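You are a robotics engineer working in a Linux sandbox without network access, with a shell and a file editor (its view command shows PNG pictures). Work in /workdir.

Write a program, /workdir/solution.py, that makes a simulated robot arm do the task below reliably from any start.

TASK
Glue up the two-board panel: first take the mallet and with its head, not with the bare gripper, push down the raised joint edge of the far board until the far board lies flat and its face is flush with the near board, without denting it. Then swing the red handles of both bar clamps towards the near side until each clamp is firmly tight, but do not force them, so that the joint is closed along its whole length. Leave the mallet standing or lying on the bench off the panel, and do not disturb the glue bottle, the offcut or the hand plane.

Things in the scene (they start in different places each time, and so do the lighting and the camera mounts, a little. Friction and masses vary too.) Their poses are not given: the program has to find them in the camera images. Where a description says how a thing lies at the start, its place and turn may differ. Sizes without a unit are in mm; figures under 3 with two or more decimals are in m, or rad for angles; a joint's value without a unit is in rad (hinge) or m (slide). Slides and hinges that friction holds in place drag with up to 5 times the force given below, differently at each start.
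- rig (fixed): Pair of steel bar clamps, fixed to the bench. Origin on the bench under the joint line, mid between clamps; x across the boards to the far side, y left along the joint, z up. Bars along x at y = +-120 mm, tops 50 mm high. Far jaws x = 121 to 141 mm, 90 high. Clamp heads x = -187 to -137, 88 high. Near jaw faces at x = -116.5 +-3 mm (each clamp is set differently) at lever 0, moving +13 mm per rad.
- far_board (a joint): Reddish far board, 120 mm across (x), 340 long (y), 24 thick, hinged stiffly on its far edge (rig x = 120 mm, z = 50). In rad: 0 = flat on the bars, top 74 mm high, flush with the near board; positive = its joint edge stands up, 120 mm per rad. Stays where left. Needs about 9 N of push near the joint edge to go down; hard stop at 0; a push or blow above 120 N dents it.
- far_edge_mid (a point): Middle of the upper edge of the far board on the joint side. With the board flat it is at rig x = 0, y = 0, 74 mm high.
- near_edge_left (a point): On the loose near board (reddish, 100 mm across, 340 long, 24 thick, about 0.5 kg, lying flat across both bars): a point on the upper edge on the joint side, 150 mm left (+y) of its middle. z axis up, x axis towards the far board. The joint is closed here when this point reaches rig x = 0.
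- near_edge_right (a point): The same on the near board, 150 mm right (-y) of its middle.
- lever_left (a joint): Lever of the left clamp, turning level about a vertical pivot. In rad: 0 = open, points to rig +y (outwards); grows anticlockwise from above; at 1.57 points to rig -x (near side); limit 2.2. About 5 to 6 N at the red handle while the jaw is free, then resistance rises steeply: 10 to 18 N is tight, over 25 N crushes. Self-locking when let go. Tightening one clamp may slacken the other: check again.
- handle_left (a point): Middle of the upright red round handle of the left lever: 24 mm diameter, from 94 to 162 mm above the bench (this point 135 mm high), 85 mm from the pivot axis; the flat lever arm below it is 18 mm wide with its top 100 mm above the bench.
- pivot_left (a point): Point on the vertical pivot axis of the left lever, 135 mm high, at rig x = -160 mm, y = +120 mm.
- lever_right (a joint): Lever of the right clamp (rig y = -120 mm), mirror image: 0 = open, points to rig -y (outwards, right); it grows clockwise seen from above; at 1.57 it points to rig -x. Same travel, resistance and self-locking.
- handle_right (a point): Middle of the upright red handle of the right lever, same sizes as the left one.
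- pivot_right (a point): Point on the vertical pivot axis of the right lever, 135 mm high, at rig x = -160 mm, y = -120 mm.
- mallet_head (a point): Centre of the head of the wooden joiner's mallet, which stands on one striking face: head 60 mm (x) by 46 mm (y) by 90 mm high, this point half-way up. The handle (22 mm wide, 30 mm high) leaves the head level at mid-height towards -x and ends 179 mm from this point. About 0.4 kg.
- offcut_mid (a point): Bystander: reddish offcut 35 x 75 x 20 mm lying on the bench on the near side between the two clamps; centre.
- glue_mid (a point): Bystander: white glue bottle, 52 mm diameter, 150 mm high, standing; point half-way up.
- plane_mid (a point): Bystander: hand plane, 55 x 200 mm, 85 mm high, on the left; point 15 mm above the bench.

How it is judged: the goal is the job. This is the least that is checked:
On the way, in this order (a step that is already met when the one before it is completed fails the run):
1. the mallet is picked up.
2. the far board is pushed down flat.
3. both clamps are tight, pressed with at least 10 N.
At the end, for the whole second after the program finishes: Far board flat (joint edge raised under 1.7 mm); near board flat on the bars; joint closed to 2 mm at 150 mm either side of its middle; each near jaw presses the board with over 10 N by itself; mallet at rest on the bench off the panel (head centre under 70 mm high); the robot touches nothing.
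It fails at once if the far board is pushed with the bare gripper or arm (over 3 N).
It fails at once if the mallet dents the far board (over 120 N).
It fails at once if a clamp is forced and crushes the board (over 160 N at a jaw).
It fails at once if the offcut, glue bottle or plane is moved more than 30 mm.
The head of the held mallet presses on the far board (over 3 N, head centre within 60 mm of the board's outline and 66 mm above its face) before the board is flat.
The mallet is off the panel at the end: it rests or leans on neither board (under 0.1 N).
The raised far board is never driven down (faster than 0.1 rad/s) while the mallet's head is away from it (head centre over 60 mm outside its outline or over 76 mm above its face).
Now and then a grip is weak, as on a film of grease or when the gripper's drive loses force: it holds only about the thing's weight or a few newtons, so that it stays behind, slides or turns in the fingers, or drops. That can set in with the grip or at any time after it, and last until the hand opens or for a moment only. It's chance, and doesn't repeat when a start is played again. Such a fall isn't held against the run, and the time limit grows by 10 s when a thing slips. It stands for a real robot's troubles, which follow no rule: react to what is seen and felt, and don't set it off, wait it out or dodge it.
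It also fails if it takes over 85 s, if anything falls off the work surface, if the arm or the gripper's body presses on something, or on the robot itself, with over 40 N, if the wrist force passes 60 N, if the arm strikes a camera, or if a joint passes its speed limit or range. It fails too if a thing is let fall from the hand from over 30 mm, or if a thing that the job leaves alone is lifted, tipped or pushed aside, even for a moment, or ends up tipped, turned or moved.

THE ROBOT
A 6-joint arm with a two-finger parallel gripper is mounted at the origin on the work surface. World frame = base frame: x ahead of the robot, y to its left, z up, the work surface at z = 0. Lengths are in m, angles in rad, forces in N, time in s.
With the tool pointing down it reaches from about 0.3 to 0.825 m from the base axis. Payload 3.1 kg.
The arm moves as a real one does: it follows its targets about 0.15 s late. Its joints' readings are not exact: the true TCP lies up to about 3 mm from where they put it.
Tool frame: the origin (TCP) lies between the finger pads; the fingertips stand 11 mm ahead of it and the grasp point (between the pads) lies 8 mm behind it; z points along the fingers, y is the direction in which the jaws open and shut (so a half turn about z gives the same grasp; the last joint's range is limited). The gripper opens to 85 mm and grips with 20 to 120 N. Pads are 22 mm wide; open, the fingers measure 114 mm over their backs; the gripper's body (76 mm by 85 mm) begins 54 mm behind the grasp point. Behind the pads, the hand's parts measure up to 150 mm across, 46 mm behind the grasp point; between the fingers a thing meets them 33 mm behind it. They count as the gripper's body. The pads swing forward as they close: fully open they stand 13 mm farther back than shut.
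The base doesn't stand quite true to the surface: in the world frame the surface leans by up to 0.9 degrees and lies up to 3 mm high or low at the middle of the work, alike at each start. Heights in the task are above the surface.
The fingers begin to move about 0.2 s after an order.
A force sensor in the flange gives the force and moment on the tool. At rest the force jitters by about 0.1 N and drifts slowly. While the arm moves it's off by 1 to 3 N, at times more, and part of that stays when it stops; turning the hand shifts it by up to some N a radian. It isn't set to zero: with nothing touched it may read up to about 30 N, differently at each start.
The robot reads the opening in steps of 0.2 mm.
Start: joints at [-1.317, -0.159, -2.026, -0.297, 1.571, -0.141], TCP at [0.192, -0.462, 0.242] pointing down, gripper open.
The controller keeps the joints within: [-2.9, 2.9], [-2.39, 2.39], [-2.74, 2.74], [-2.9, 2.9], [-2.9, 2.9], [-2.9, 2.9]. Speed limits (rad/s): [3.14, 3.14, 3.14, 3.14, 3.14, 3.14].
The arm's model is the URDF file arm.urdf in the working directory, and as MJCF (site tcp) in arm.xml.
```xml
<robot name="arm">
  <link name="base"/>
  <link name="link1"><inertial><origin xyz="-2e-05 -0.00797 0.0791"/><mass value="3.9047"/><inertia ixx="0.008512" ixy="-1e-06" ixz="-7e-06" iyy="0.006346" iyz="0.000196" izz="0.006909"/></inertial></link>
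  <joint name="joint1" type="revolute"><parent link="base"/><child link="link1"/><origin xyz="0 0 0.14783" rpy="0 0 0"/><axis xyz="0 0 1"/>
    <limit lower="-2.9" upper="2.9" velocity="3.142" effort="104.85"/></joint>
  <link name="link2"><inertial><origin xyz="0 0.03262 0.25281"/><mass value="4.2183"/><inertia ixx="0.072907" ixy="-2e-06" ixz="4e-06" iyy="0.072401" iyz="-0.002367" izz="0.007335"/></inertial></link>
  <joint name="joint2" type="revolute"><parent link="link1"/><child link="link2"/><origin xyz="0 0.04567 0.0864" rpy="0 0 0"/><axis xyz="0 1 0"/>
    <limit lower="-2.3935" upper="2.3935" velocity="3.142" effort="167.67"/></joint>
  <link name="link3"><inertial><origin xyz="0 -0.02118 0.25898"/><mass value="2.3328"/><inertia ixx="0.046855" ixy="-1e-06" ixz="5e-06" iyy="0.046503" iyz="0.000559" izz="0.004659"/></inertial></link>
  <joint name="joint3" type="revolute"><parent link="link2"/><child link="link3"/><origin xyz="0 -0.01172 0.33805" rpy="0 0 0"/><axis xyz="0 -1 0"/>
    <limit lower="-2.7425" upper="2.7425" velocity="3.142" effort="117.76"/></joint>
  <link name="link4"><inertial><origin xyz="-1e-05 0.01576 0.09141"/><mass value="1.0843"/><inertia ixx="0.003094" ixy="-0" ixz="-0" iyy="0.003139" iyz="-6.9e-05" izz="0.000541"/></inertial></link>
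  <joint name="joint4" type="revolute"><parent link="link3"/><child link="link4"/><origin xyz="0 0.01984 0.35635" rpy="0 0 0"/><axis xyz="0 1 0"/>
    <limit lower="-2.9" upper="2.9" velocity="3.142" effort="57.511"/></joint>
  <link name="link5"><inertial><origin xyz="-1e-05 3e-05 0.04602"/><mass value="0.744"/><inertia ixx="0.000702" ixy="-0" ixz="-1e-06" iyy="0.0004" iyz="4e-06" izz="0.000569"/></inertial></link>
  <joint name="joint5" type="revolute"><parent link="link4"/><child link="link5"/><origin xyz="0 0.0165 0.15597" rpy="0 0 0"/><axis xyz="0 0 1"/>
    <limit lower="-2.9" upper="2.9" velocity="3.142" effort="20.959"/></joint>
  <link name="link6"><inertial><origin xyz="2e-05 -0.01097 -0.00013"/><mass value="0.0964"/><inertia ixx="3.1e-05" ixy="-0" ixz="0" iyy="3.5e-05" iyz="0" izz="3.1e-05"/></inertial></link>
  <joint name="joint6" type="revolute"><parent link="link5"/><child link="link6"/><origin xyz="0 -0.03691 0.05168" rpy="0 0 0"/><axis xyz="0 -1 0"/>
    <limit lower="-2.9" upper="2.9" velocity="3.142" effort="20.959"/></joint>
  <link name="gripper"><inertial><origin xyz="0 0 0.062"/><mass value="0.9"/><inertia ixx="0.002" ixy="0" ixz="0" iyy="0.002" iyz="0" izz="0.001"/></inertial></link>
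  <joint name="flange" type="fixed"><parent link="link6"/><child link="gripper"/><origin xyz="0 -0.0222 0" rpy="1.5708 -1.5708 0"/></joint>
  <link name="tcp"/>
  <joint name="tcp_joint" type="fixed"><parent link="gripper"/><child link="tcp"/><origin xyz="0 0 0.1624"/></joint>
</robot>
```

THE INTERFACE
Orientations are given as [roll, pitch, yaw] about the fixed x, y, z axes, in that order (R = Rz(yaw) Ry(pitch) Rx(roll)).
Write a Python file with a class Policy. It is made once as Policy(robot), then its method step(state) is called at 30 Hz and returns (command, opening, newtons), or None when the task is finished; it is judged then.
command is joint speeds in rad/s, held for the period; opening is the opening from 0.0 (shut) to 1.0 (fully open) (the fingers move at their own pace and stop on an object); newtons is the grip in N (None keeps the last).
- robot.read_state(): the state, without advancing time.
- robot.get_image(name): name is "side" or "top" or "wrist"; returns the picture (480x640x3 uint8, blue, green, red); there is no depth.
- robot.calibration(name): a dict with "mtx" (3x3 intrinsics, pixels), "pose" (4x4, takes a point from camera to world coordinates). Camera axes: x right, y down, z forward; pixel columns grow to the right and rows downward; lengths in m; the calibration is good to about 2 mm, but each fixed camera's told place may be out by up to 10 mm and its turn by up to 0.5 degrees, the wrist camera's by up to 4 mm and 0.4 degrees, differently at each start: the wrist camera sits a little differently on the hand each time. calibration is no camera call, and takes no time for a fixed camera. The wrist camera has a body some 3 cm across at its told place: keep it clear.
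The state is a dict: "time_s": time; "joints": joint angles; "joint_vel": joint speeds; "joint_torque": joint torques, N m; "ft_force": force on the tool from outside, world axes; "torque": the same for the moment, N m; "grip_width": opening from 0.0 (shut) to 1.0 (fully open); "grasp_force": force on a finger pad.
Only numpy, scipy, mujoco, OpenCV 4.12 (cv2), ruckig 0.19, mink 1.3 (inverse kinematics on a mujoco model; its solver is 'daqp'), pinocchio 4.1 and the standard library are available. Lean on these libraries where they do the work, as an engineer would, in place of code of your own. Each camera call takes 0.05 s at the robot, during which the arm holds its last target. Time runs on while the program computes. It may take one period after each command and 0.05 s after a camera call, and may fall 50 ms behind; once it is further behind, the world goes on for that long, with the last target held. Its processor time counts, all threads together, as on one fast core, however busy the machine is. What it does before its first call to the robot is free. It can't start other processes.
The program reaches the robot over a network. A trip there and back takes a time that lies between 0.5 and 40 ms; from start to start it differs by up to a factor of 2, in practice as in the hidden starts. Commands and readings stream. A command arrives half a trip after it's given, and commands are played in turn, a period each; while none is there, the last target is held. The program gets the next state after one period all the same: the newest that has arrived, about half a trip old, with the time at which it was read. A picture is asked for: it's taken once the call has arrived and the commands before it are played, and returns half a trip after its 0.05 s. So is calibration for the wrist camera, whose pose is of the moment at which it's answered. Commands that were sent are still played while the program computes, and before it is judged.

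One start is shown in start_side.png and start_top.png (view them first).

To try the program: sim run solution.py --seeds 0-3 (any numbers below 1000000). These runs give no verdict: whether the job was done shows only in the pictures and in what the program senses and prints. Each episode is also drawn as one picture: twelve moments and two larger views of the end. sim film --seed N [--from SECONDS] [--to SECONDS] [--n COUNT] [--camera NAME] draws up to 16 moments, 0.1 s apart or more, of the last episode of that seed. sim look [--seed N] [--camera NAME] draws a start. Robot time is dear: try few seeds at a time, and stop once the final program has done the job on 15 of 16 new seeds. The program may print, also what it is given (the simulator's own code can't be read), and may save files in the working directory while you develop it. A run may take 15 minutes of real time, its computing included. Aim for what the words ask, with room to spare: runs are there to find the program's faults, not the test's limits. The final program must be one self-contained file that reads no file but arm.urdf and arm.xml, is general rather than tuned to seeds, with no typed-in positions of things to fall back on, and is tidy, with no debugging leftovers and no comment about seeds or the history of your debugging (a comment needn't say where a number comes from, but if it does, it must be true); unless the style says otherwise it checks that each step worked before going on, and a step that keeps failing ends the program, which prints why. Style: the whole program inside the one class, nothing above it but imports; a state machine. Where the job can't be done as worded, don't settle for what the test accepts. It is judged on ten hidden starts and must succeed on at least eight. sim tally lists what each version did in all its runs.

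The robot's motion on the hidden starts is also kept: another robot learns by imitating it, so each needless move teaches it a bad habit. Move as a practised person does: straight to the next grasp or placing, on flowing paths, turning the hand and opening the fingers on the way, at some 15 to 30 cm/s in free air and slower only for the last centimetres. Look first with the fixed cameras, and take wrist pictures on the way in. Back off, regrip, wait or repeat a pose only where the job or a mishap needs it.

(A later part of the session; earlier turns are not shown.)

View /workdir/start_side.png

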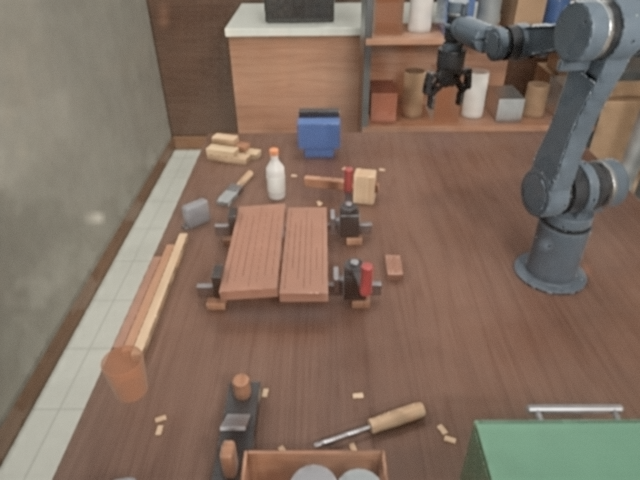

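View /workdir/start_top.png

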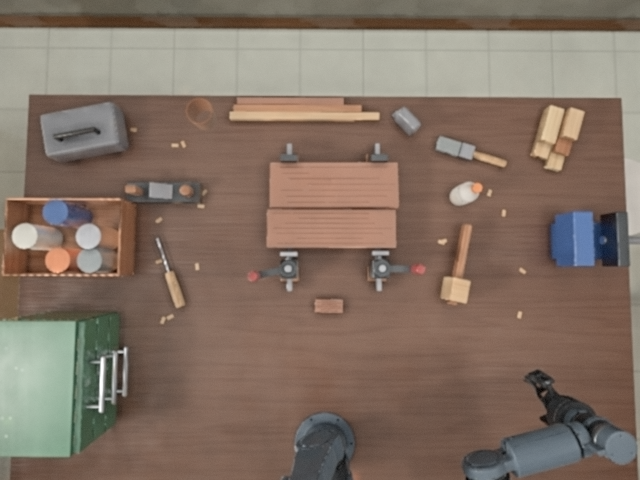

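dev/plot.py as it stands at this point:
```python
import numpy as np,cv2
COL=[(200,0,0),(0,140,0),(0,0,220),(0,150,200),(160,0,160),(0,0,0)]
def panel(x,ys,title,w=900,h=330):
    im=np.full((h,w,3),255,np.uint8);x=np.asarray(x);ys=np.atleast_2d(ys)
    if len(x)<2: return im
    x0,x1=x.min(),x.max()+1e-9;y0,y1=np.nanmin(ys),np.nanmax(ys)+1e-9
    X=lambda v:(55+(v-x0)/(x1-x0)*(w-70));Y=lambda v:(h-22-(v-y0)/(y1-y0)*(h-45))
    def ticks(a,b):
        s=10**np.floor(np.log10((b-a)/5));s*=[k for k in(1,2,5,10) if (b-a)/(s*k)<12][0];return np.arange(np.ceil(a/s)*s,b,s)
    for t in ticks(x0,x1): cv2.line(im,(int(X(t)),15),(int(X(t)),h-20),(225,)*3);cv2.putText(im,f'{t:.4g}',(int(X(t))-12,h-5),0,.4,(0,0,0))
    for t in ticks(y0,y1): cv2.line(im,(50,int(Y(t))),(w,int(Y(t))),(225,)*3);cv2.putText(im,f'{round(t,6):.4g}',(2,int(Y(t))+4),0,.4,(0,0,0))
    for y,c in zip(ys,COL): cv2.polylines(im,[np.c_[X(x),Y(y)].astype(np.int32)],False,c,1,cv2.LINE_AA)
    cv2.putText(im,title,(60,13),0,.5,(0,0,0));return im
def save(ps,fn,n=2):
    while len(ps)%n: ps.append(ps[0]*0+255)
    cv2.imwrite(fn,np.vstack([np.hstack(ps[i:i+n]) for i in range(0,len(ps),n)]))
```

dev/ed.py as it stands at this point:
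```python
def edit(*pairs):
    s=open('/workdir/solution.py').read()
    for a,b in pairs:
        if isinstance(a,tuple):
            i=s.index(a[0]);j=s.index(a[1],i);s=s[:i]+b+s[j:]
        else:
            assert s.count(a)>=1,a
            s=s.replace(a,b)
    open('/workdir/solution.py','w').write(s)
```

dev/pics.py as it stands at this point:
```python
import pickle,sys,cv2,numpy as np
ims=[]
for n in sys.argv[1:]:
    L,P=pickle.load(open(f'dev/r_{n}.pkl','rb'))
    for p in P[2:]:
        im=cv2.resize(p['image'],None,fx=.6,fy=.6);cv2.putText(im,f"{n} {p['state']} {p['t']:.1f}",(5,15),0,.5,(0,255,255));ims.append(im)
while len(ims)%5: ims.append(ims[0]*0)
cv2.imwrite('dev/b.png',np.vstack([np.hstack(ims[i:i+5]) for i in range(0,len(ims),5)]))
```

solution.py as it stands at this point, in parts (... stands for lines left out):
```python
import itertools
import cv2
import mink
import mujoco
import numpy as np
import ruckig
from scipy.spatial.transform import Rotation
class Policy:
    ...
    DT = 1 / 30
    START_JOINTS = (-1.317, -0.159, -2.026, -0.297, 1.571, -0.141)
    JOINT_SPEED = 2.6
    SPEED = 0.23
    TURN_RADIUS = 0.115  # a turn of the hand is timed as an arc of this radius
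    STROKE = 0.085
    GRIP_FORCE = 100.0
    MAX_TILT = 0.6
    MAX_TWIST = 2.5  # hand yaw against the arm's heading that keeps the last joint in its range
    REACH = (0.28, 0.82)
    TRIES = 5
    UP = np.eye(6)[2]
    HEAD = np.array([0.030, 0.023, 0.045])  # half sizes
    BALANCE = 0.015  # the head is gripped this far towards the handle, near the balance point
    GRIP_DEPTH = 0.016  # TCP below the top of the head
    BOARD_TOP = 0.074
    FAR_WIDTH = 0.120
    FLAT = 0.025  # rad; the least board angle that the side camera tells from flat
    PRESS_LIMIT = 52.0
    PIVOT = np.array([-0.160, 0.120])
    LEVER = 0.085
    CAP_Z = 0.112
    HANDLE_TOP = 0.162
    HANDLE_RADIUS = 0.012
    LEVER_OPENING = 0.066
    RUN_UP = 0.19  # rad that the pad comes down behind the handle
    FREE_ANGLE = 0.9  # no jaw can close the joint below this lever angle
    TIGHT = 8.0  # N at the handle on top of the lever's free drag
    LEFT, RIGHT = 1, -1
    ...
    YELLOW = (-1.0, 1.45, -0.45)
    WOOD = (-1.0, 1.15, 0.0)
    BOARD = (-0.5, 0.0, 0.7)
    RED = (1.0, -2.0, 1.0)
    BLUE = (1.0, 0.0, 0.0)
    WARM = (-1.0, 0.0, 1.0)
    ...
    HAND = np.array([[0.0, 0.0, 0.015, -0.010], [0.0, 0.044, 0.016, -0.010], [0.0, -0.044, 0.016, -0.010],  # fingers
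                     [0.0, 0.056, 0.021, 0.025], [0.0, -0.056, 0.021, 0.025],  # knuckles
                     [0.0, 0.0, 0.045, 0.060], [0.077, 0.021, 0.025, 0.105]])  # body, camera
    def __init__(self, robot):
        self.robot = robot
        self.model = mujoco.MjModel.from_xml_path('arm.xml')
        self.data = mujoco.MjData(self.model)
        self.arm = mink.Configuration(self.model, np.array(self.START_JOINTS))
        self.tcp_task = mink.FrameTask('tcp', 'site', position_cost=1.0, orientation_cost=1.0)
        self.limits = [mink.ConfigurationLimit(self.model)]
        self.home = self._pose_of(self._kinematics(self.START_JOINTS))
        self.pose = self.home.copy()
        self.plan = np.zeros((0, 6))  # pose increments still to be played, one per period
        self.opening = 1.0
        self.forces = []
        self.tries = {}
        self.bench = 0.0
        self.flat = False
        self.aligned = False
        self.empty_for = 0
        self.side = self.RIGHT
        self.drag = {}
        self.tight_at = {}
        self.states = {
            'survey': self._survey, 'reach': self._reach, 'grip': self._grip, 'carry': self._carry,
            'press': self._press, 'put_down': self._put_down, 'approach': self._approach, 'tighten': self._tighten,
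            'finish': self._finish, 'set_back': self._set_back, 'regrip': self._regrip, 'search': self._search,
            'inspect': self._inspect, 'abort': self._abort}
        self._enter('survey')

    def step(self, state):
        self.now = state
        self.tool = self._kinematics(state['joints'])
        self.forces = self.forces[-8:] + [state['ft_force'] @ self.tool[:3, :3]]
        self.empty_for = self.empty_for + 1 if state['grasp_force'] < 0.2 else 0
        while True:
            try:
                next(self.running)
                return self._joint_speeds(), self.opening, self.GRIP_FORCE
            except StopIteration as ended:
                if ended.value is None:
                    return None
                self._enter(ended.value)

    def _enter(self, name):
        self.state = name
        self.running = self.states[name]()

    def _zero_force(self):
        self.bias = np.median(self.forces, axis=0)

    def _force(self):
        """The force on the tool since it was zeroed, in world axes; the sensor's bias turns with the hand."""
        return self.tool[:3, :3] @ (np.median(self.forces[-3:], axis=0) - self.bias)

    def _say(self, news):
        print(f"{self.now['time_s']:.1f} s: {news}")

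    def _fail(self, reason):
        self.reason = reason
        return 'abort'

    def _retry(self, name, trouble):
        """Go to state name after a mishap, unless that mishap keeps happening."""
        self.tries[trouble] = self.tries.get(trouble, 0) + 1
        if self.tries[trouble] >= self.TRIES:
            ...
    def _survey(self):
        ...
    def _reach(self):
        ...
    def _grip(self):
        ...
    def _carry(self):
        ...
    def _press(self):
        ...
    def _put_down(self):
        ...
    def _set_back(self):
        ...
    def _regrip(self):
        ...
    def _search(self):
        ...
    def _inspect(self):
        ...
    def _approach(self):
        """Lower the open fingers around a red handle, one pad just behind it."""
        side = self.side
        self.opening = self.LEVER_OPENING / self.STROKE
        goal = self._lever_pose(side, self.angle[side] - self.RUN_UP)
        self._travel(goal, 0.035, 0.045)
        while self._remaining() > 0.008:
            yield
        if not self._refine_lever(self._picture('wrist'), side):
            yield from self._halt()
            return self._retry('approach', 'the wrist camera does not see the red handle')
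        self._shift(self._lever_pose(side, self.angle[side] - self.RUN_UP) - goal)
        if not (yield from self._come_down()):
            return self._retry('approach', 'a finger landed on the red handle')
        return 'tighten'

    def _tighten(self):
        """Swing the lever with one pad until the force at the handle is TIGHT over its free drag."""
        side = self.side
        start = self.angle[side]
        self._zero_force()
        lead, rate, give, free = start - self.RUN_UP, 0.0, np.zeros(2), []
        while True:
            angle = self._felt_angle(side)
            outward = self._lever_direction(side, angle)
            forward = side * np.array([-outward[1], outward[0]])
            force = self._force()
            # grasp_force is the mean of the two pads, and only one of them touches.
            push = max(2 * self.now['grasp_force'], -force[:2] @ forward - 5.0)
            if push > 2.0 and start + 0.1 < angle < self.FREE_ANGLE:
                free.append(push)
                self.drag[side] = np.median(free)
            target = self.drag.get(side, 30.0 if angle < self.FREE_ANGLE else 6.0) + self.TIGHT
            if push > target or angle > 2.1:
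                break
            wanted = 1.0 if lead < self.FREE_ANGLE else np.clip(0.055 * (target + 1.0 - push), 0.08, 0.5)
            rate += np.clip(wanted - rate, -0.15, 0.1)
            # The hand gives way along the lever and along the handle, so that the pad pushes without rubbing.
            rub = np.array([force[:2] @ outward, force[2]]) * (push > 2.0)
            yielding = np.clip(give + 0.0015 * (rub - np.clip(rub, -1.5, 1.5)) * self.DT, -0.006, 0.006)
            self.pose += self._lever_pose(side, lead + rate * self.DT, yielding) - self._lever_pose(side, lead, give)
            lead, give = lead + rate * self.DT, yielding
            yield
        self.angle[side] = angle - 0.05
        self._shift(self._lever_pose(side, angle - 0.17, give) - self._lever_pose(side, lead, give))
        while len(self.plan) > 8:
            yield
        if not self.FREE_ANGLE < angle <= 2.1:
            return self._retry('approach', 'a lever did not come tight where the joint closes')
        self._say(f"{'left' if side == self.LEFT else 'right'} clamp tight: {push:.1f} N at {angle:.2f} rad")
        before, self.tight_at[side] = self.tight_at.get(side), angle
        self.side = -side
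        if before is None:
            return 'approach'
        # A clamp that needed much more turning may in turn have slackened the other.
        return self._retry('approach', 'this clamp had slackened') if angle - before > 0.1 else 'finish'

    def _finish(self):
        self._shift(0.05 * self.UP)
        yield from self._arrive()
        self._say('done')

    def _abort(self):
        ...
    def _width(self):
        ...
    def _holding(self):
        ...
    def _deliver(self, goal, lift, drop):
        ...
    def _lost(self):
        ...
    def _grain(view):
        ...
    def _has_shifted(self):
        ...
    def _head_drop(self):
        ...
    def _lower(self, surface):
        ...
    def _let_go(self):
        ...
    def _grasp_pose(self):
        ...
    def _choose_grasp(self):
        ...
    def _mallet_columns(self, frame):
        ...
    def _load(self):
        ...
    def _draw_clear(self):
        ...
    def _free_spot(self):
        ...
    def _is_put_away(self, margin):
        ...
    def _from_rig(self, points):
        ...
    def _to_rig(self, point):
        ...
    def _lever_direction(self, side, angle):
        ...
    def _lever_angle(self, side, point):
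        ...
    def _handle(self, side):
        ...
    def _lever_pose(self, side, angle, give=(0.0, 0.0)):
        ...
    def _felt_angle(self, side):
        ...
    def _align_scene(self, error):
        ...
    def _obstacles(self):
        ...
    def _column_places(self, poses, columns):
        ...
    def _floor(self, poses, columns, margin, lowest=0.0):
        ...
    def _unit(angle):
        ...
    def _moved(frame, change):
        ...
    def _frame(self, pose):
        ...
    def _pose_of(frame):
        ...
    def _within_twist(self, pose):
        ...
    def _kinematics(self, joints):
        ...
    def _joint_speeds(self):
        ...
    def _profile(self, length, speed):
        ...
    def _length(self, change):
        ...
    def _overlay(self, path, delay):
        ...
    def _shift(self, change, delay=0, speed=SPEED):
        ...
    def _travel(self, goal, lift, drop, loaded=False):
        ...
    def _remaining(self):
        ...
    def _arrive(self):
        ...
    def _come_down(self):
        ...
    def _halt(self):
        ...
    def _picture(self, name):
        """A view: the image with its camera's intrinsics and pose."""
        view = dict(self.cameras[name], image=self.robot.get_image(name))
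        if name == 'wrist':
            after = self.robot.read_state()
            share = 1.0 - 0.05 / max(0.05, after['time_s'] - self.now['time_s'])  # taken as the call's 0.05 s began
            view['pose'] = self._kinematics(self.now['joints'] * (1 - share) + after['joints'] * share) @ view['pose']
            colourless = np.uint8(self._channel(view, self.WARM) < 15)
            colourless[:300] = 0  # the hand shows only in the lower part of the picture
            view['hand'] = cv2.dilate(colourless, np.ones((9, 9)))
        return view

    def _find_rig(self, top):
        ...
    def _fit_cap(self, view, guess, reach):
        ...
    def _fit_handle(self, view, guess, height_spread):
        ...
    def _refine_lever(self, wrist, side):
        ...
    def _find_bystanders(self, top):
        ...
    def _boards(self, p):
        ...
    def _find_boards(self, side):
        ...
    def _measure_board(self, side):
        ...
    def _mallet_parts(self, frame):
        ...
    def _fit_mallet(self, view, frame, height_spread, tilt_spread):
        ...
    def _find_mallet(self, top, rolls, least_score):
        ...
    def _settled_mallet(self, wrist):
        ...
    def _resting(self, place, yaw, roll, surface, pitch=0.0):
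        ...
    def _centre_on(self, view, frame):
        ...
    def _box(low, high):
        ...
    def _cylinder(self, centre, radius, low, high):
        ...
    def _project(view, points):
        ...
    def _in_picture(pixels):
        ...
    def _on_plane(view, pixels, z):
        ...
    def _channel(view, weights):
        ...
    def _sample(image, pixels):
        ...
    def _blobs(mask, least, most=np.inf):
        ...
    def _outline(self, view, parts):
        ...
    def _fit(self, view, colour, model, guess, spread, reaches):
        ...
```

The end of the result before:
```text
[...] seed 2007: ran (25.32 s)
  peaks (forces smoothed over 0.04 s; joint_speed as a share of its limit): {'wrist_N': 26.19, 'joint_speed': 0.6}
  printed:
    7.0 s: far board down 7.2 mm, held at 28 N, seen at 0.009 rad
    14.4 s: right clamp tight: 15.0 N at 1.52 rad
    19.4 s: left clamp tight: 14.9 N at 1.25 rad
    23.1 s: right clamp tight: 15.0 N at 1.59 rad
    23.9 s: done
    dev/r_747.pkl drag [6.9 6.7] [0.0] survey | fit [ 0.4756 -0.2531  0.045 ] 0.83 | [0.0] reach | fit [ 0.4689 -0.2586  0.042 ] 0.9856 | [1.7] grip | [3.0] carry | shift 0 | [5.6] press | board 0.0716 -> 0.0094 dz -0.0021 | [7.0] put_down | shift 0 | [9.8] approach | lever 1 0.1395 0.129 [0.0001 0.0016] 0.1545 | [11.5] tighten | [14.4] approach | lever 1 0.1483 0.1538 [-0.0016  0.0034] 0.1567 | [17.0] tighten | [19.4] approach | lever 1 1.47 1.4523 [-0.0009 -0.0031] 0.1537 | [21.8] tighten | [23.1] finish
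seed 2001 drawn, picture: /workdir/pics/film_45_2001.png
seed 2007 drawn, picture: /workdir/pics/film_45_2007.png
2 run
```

```bash
cd /workdir; python3 dev/pics.py 950; python3 - <<'E'
import pickle,sys;sys.path.insert(0,'dev')
from plot import *
ps=[]
L,P=pickle.load(open(f'dev/r_950.pkl','rb'))
A=lambda k:np.array([l[k] for l in L]);tag=A('tag');F=A('ft_force');T=A('T')
idx=np.flatnonzero(tag=='tighten');segs=np.split(idx,np.flatnonzero(np.diff(idx)>1)+1)
for sgm in segs:
    sgm=sgm[:-1];f=np.einsum('nij,ni->nj',T[sgm,:3,:3],F[sgm]);f-=f[:3].mean(0)
    ps.append(panel(A('ang')[sgm],[2*A('grasp_force')[sgm],f[:,0],abs(f[:,1]),f[:,2]],'pad, x, |y|, z',600,330))
save(ps,'dev/c.png',3)
E
```

View /workdir/dev/c.png

View /workdir/dev/b.png

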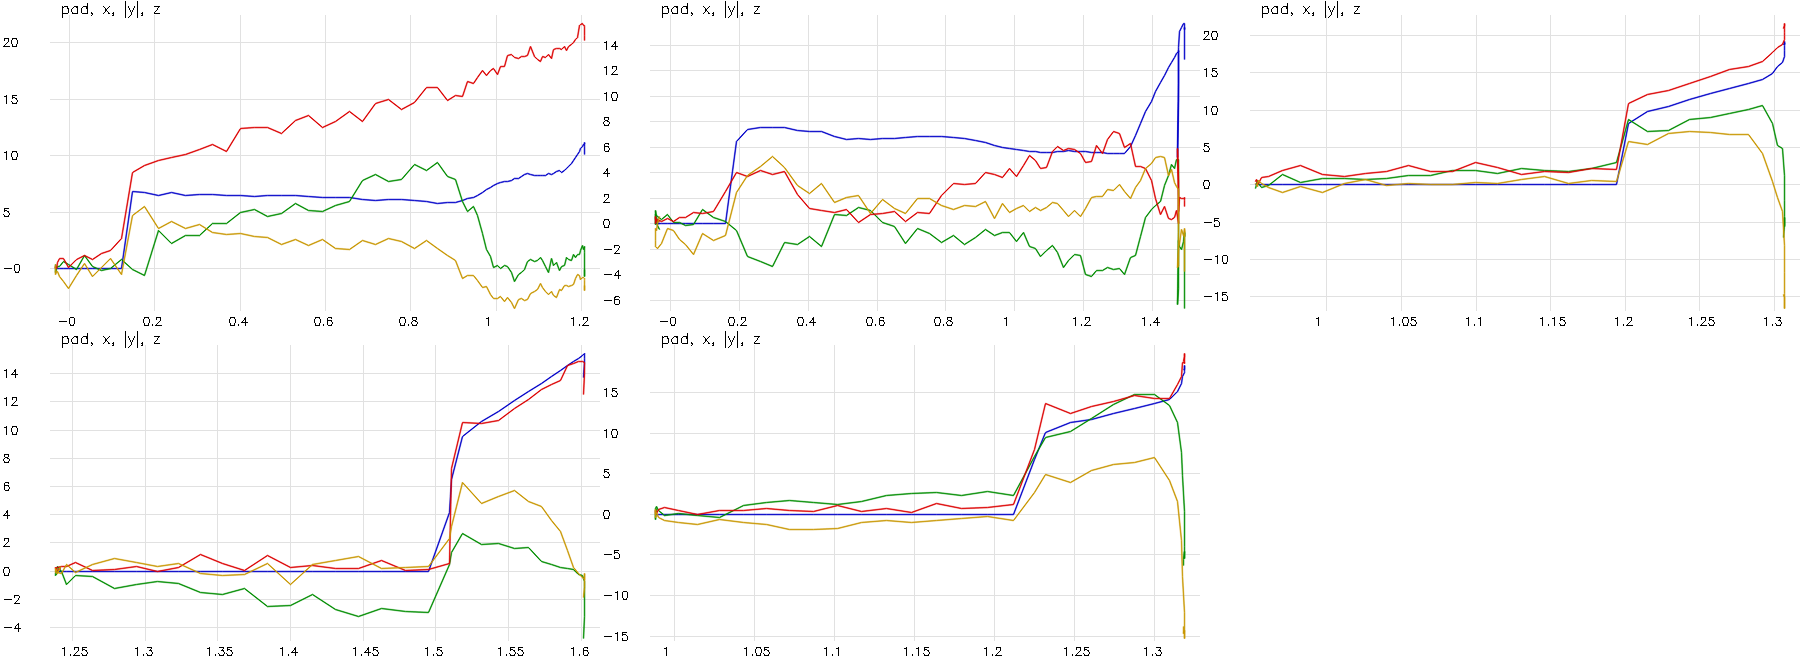

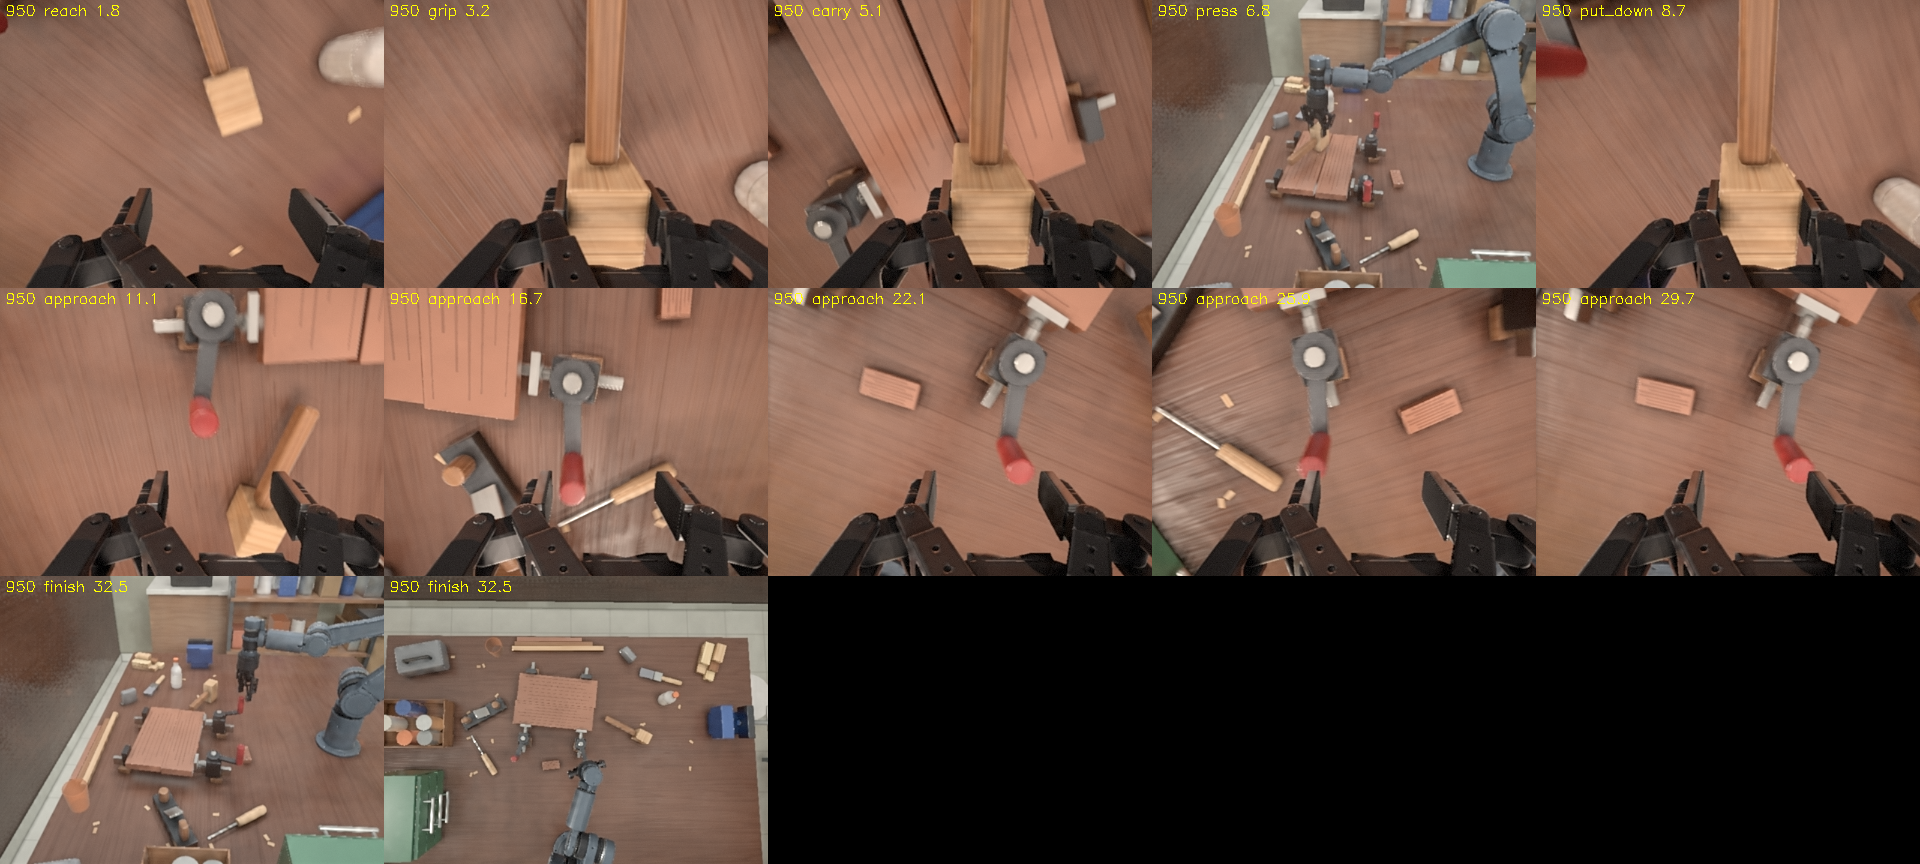

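```bash
cd /workdir; python3 - <<'E'
import pickle,glob,numpy as np
np.set_printoptions(precision=1,suppress=True,linewidth=190)
for f in glob.glob('dev/r_*.pkl'):
    L,P=pickle.load(open(f,'rb'))
    A=lambda k:np.array([l[k] for l in L]);tag=A('tag');F=A('ft_force');R=A('T')[:,:3,:3]
    m=np.isin(tag,['reach','approach'])&(A('grasp_force')==0)
    if m.sum()<150:continue
    X=np.concatenate([R[m][:,:2,:2],np.tile(np.eye(2),(m.sum(),1,1))],2).reshape(-1,4);y=F[m][:,:2].ravel()
    c=np.linalg.lstsq(X,y,rcond=None)[0];print(f,'tool',c[:2],'world',c[2:],'res',np.std(y-X@c).round(2))
E
cat solution.py > dev/t2.py; cat >> dev/t2.py <<'E'

_B=Policy
class Policy(_B):
    def _reach(s):
        s._choose_grasp();g=s._grasp_pose();g[2]=.2;s._travel(g,0,0);o=[];k=0
        while len(s.plan) or k<100:
            k+=1
            if k%4==0 and s._remaining()<.09 and len(o)<9:
                w=s._picture('wrist');a=s.robot.read_state();v=(s._kinematics(a['joints'])-s.tool)[:3,3]/(a['time_s']-s.now['time_s']);o.append((w,v,a['time_s']-s.now['time_s']))
            if len(o)>=9:break
            yield
        for w,v,dt in o:
            m,sc=s._fit_mallet(w,s._centre_on(w,s.mallet),.006,1e-4);print((m[:3,3]*1e3).round(1),round(sc,2),v.round(2),round(dt,3))
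E
sim run dev/t2.py --seeds 2001,127
```

```text
dev/r_747.pkl tool [-1.8 -0.1] world [-0.9 -4.6] res 0.86
dev/r_661.pkl tool [ 4.7 -1.1] world [-2.3 -0.6] res 0.73
dev/r_950.pkl tool [-3.9  0.8] world [  0.2 -11.5] res 0.97
seed 2001: ran (4.55 s, 0.05 s of it while the program computed)
  peaks (forces smoothed over 0.04 s; joint_speed as a share of its limit): {'wrist_N': 1.49, 'joint_speed': 0.32}
  printed:
    [ 525.4 -335.    42.1] 0.91 [ 0.21  0.08 -0.01] 0.058
    [ 523.6 -338.2   42.3] 0.95 [ 0.17  0.06 -0.06] 0.05
    [ 523.4 -339.8   41.7] 0.97 [ 0.14  0.05 -0.1 ] 0.05
    [ 522.9 -341.2   41.5] 0.97 [ 0.08  0.03 -0.07] 0.05
    [ 522.4 -341.9   42.2] 0.97 [ 0.02 -0.01 -0.  ] 0.05
    [ 522.1 -342.    42.1] 0.97 [-0.   -0.01 -0.  ] 0.05
    [ 522.2 -341.6   42.7] 0.97 [-0.01 -0.01 -0.  ] 0.05
    [ 522.3 -341.2   43. ] 0.97 [0.01 0.02 0.  ] 0.05
    [ 522.3 -341.2   43.2] 0.96 [ 0.    0.01 -0.  ] 0.058
seed 127: ran (4.68 s, 0.05 s of it while the program computed)
  peaks (forces smoothed over 0.04 s; joint_speed as a share of its limit): {'wrist_N': 1.5, 'joint_speed': 0.16}
  printed:
    [ 594.6 -357.    43. ] 0.9 [ 0.22  0.06 -0.  ] 0.058
    [ 593.8 -357.    40.8] 0.9 [ 0.17  0.04 -0.05] 0.05
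    [ 593.5 -357.8   41.9] 0.72 [ 0.16  0.02 -0.1 ] 0.05
    [ 592.9 -357.8   40.8] 0.7 [ 0.11  0.03 -0.08] 0.05
    [ 592.1 -358.1   40.8] 0.68 [ 0.04  0.01 -0.02] 0.05
    [ 591.7 -358.2   41.2] 0.67 [ 0.   -0.01 -0.  ] 0.05
    [ 591.6 -358.3   41.1] 0.68 [-0.01 -0.01 -0.  ] 0.058
    [ 591.7 -358.2   41.1] 0.68 [ 0.01  0.01 -0.  ] 0.05
    [ 591.7 -358.2   41.3] 0.68 [-0. -0. -0.] 0.05
seed 127 drawn, picture: /workdir/pics/film_47_127.png
seed 2001 drawn, picture: /workdir/pics/film_47_2001.png
2 run
```

```bash
cd /workdir; python3 - <<'E'
import sys;sys.path.insert(0,'dev')
from ed import edit
edit(
("        self.forces = self.forces[-8:] + [state['ft_force'] @ self.tool[:3, :3]]\n",
"""        self.forces = self.forces[-8:] + [state['ft_force'] - self.tool[:3, :2] @ self.turning_bias]
        if self.state in ('reach', 'approach') and state['grasp_force'] < 0.2:
            self.idle_forces.append((np.c_[self.tool[:2, :2], np.eye(2)], state['ft_force'][:2]))
"""),
("        self.forces = []\n","        self.forces = []\n        self.idle_forces = []\n        self.turning_bias = np.zeros(2)\n"),
(("    def _force(self):","    def _say"),'''    def _force(self):
        """The force on the tool since it was zeroed, in world axes."""
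        return np.median(self.forces[-3:], axis=0) - self.bias

    def _learn_turning_bias(self):
        """Fit the part of the force sensor's bias that turns with the hand to its readings in free air."""
        rows, readings = zip(*self.idle_forces)
        self.turning_bias = np.linalg.lstsq(np.vstack(rows), np.concatenate(readings), rcond=None)[0][:2]

'''),
("        while self._remaining() > 0.008:\n            yield\n","        while self._remaining() > 0.002:\n            yield\n        self._learn_turning_bias()\n"),
("            share = 1.0 - 0.05 / max(0.05, after['time_s'] - self.now['time_s'])  # taken as the call's 0.05 s began\n","            share = 1.0 - self.PICTURE_AGE / max(0.05, after['time_s'] - self.now['time_s'])\n"),
("    TRIES = 5\n","    PICTURE_AGE = 0.057  # s from mid-exposure to the state that follows a camera call\n    TRIES = 5\n"),
("@ forward - 5.0)","@ forward - 6.0)"),
("        self.tight_at = {}\n","        self.tightened = set()\n"),
("lead, rate, give, free = start - self.RUN_UP, 0.0, np.zeros(2), []","lead, rate, give, free, touched = start - self.RUN_UP, 0.0, np.zeros(2), [], start"),
("            if push > 2.0 and start + 0.1 < angle < self.FREE_ANGLE:","            if push < 2.0:\n                touched = angle\n            elif start + 0.1 < angle < self.FREE_ANGLE:"),
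(("        before, self.tight_at","    def _finish"),'''        self.side = -side
        if side not in self.tightened:
            self.tightened.add(side)
            return 'approach'
        # A clamp that had lost all its pressure may, once tight again, have slackened the other.
        return self._retry('approach', 'this clamp had slackened') if angle - touched > 0.19 else 'finish'

'''),
)
E
cat solution.py dev/wrap.py > dev/t.py; sim run dev/t.py --seeds 2001,133;  python3 - <<'E'
import pickle,sys;sys.path.insert(0,'dev')
from plot import *
ps=[]
for n in('950','351'):
  L,P=pickle.load(open(f'dev/r_{n}.pkl','rb'))
  A=lambda k:np.array([l[k] for l in L]);tag=A('tag');F=A('ft_force');T=A('T')
  idx=np.flatnonzero(tag=='tighten');segs=np.split(idx,np.flatnonzero(np.diff(idx)>1)+1)
  for sgm in segs:
    sgm=sgm[:-1];ps.append(panel(A('ang')[sgm],[2*A('grasp_force')[sgm]],'pad',600,330))
save(ps,'dev/c.png',3)
E
python3 dev/pics.py 950 351
```

View /workdir/dev/c.png

```text
seed 2001: ran (29.53 s, 0.12 s of it while the program computed)
  peaks (forces smoothed over 0.04 s; joint_speed as a share of its limit): {'wrist_N': 25.56, 'joint_speed': 0.59}
  printed:
    3.6 s: the grip went weak; next: set_back
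    3.8 s: the mallet slipped out of the fingers; next: regrip
    10.5 s: far board down 9.1 mm, held at 28 N, seen at 0.007 rad
    18.2 s: right clamp tight: 14.5 N at 1.34 rad
    23.7 s: left clamp tight: 15.2 N at 1.47 rad
    27.3 s: right clamp tight: 14.5 N at 1.29 rad
    28.1 s: done
    dev/r_950.pkl drag [6.3 7. ] [0.0] survey | fit [ 0.533  -0.3351  0.045 ] 0.806 | fit [0.3502 0.3426 0.045 ] 0.1507 | [0.0] reach | fit [ 0.524 -0.338  0.042] 0.9894 | [1.8] grip | [3.2] carry | [3.6] set_back | [3.8] regrip | [4.0] inspect | settled [ 0.5143 -0.3367  0.0422] [0. 0. 1.] | [4.8] grip | [6.9] carry | shift 0 | [9.1] press | board 0.0813 -> 0.0075 dz -0.0025 | [10.5] put_down | shift 0 | [13.6] approach | lever 1 0.1663 0.1663 [ 0.0027 -0.0083] 0.1541 | [15.4] tighten | [18.2] approach | lever 1 0.1378 0.1378 [0.0102 0.0011] 0.1531 | [20.9] tighten | [23.7] approach | lever 1 1.2859 1.2056 [-0.0007  0.0042] 0.153 | [26.1] tighten | [27.3] finish
seed 133: ran (25.85 s)
  peaks (forces smoothed over 0.04 s; joint_speed as a share of its limit): {'wrist_N': 25.67, 'joint_speed': 0.56}
  printed:
    7.2 s: far board down 9.4 mm, held at 29 N, seen at 0.001 rad
    14.6 s: right clamp tight: 14.6 N at 1.49 rad
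    20.2 s: left clamp tight: 15.0 N at 1.46 rad
    23.6 s: right clamp tight: 15.1 N at 1.51 rad
    24.4 s: done
    dev/r_351.pkl drag [6.6 6.9] [0.0] survey | fit [ 0.5502 -0.1881  0.045 ] 0.7445 | fit [0.3621 0.4075 0.045 ] 0.2287 | [0.0] reach | fit [ 0.543  -0.183   0.0433] 0.9716 | [2.1] grip | [3.5] carry | shift 0 | [5.7] press | board 0.0806 -> 0.0006 dz -0.0019 | [7.2] put_down | shift 0 | [10.0] approach | lever 1 0.204 0.195 [-0.0018 -0.006 ] 0.1569 | [11.7] tighten | [14.6] approach | lever 1 0.158 0.158 [-0.0045 -0.0123] 0.1565 | [17.3] tighten | [20.2] approach | lever 1 1.4424 1.4335 [ 0.0022 -0.0016] 0.1555 | [22.4] tighten | [23.6] finish
seed 133 drawn, picture: /workdir/pics/film_49_133.png
seed 2001 drawn, picture: /workdir/pics/film_49_2001.png
2 run
```

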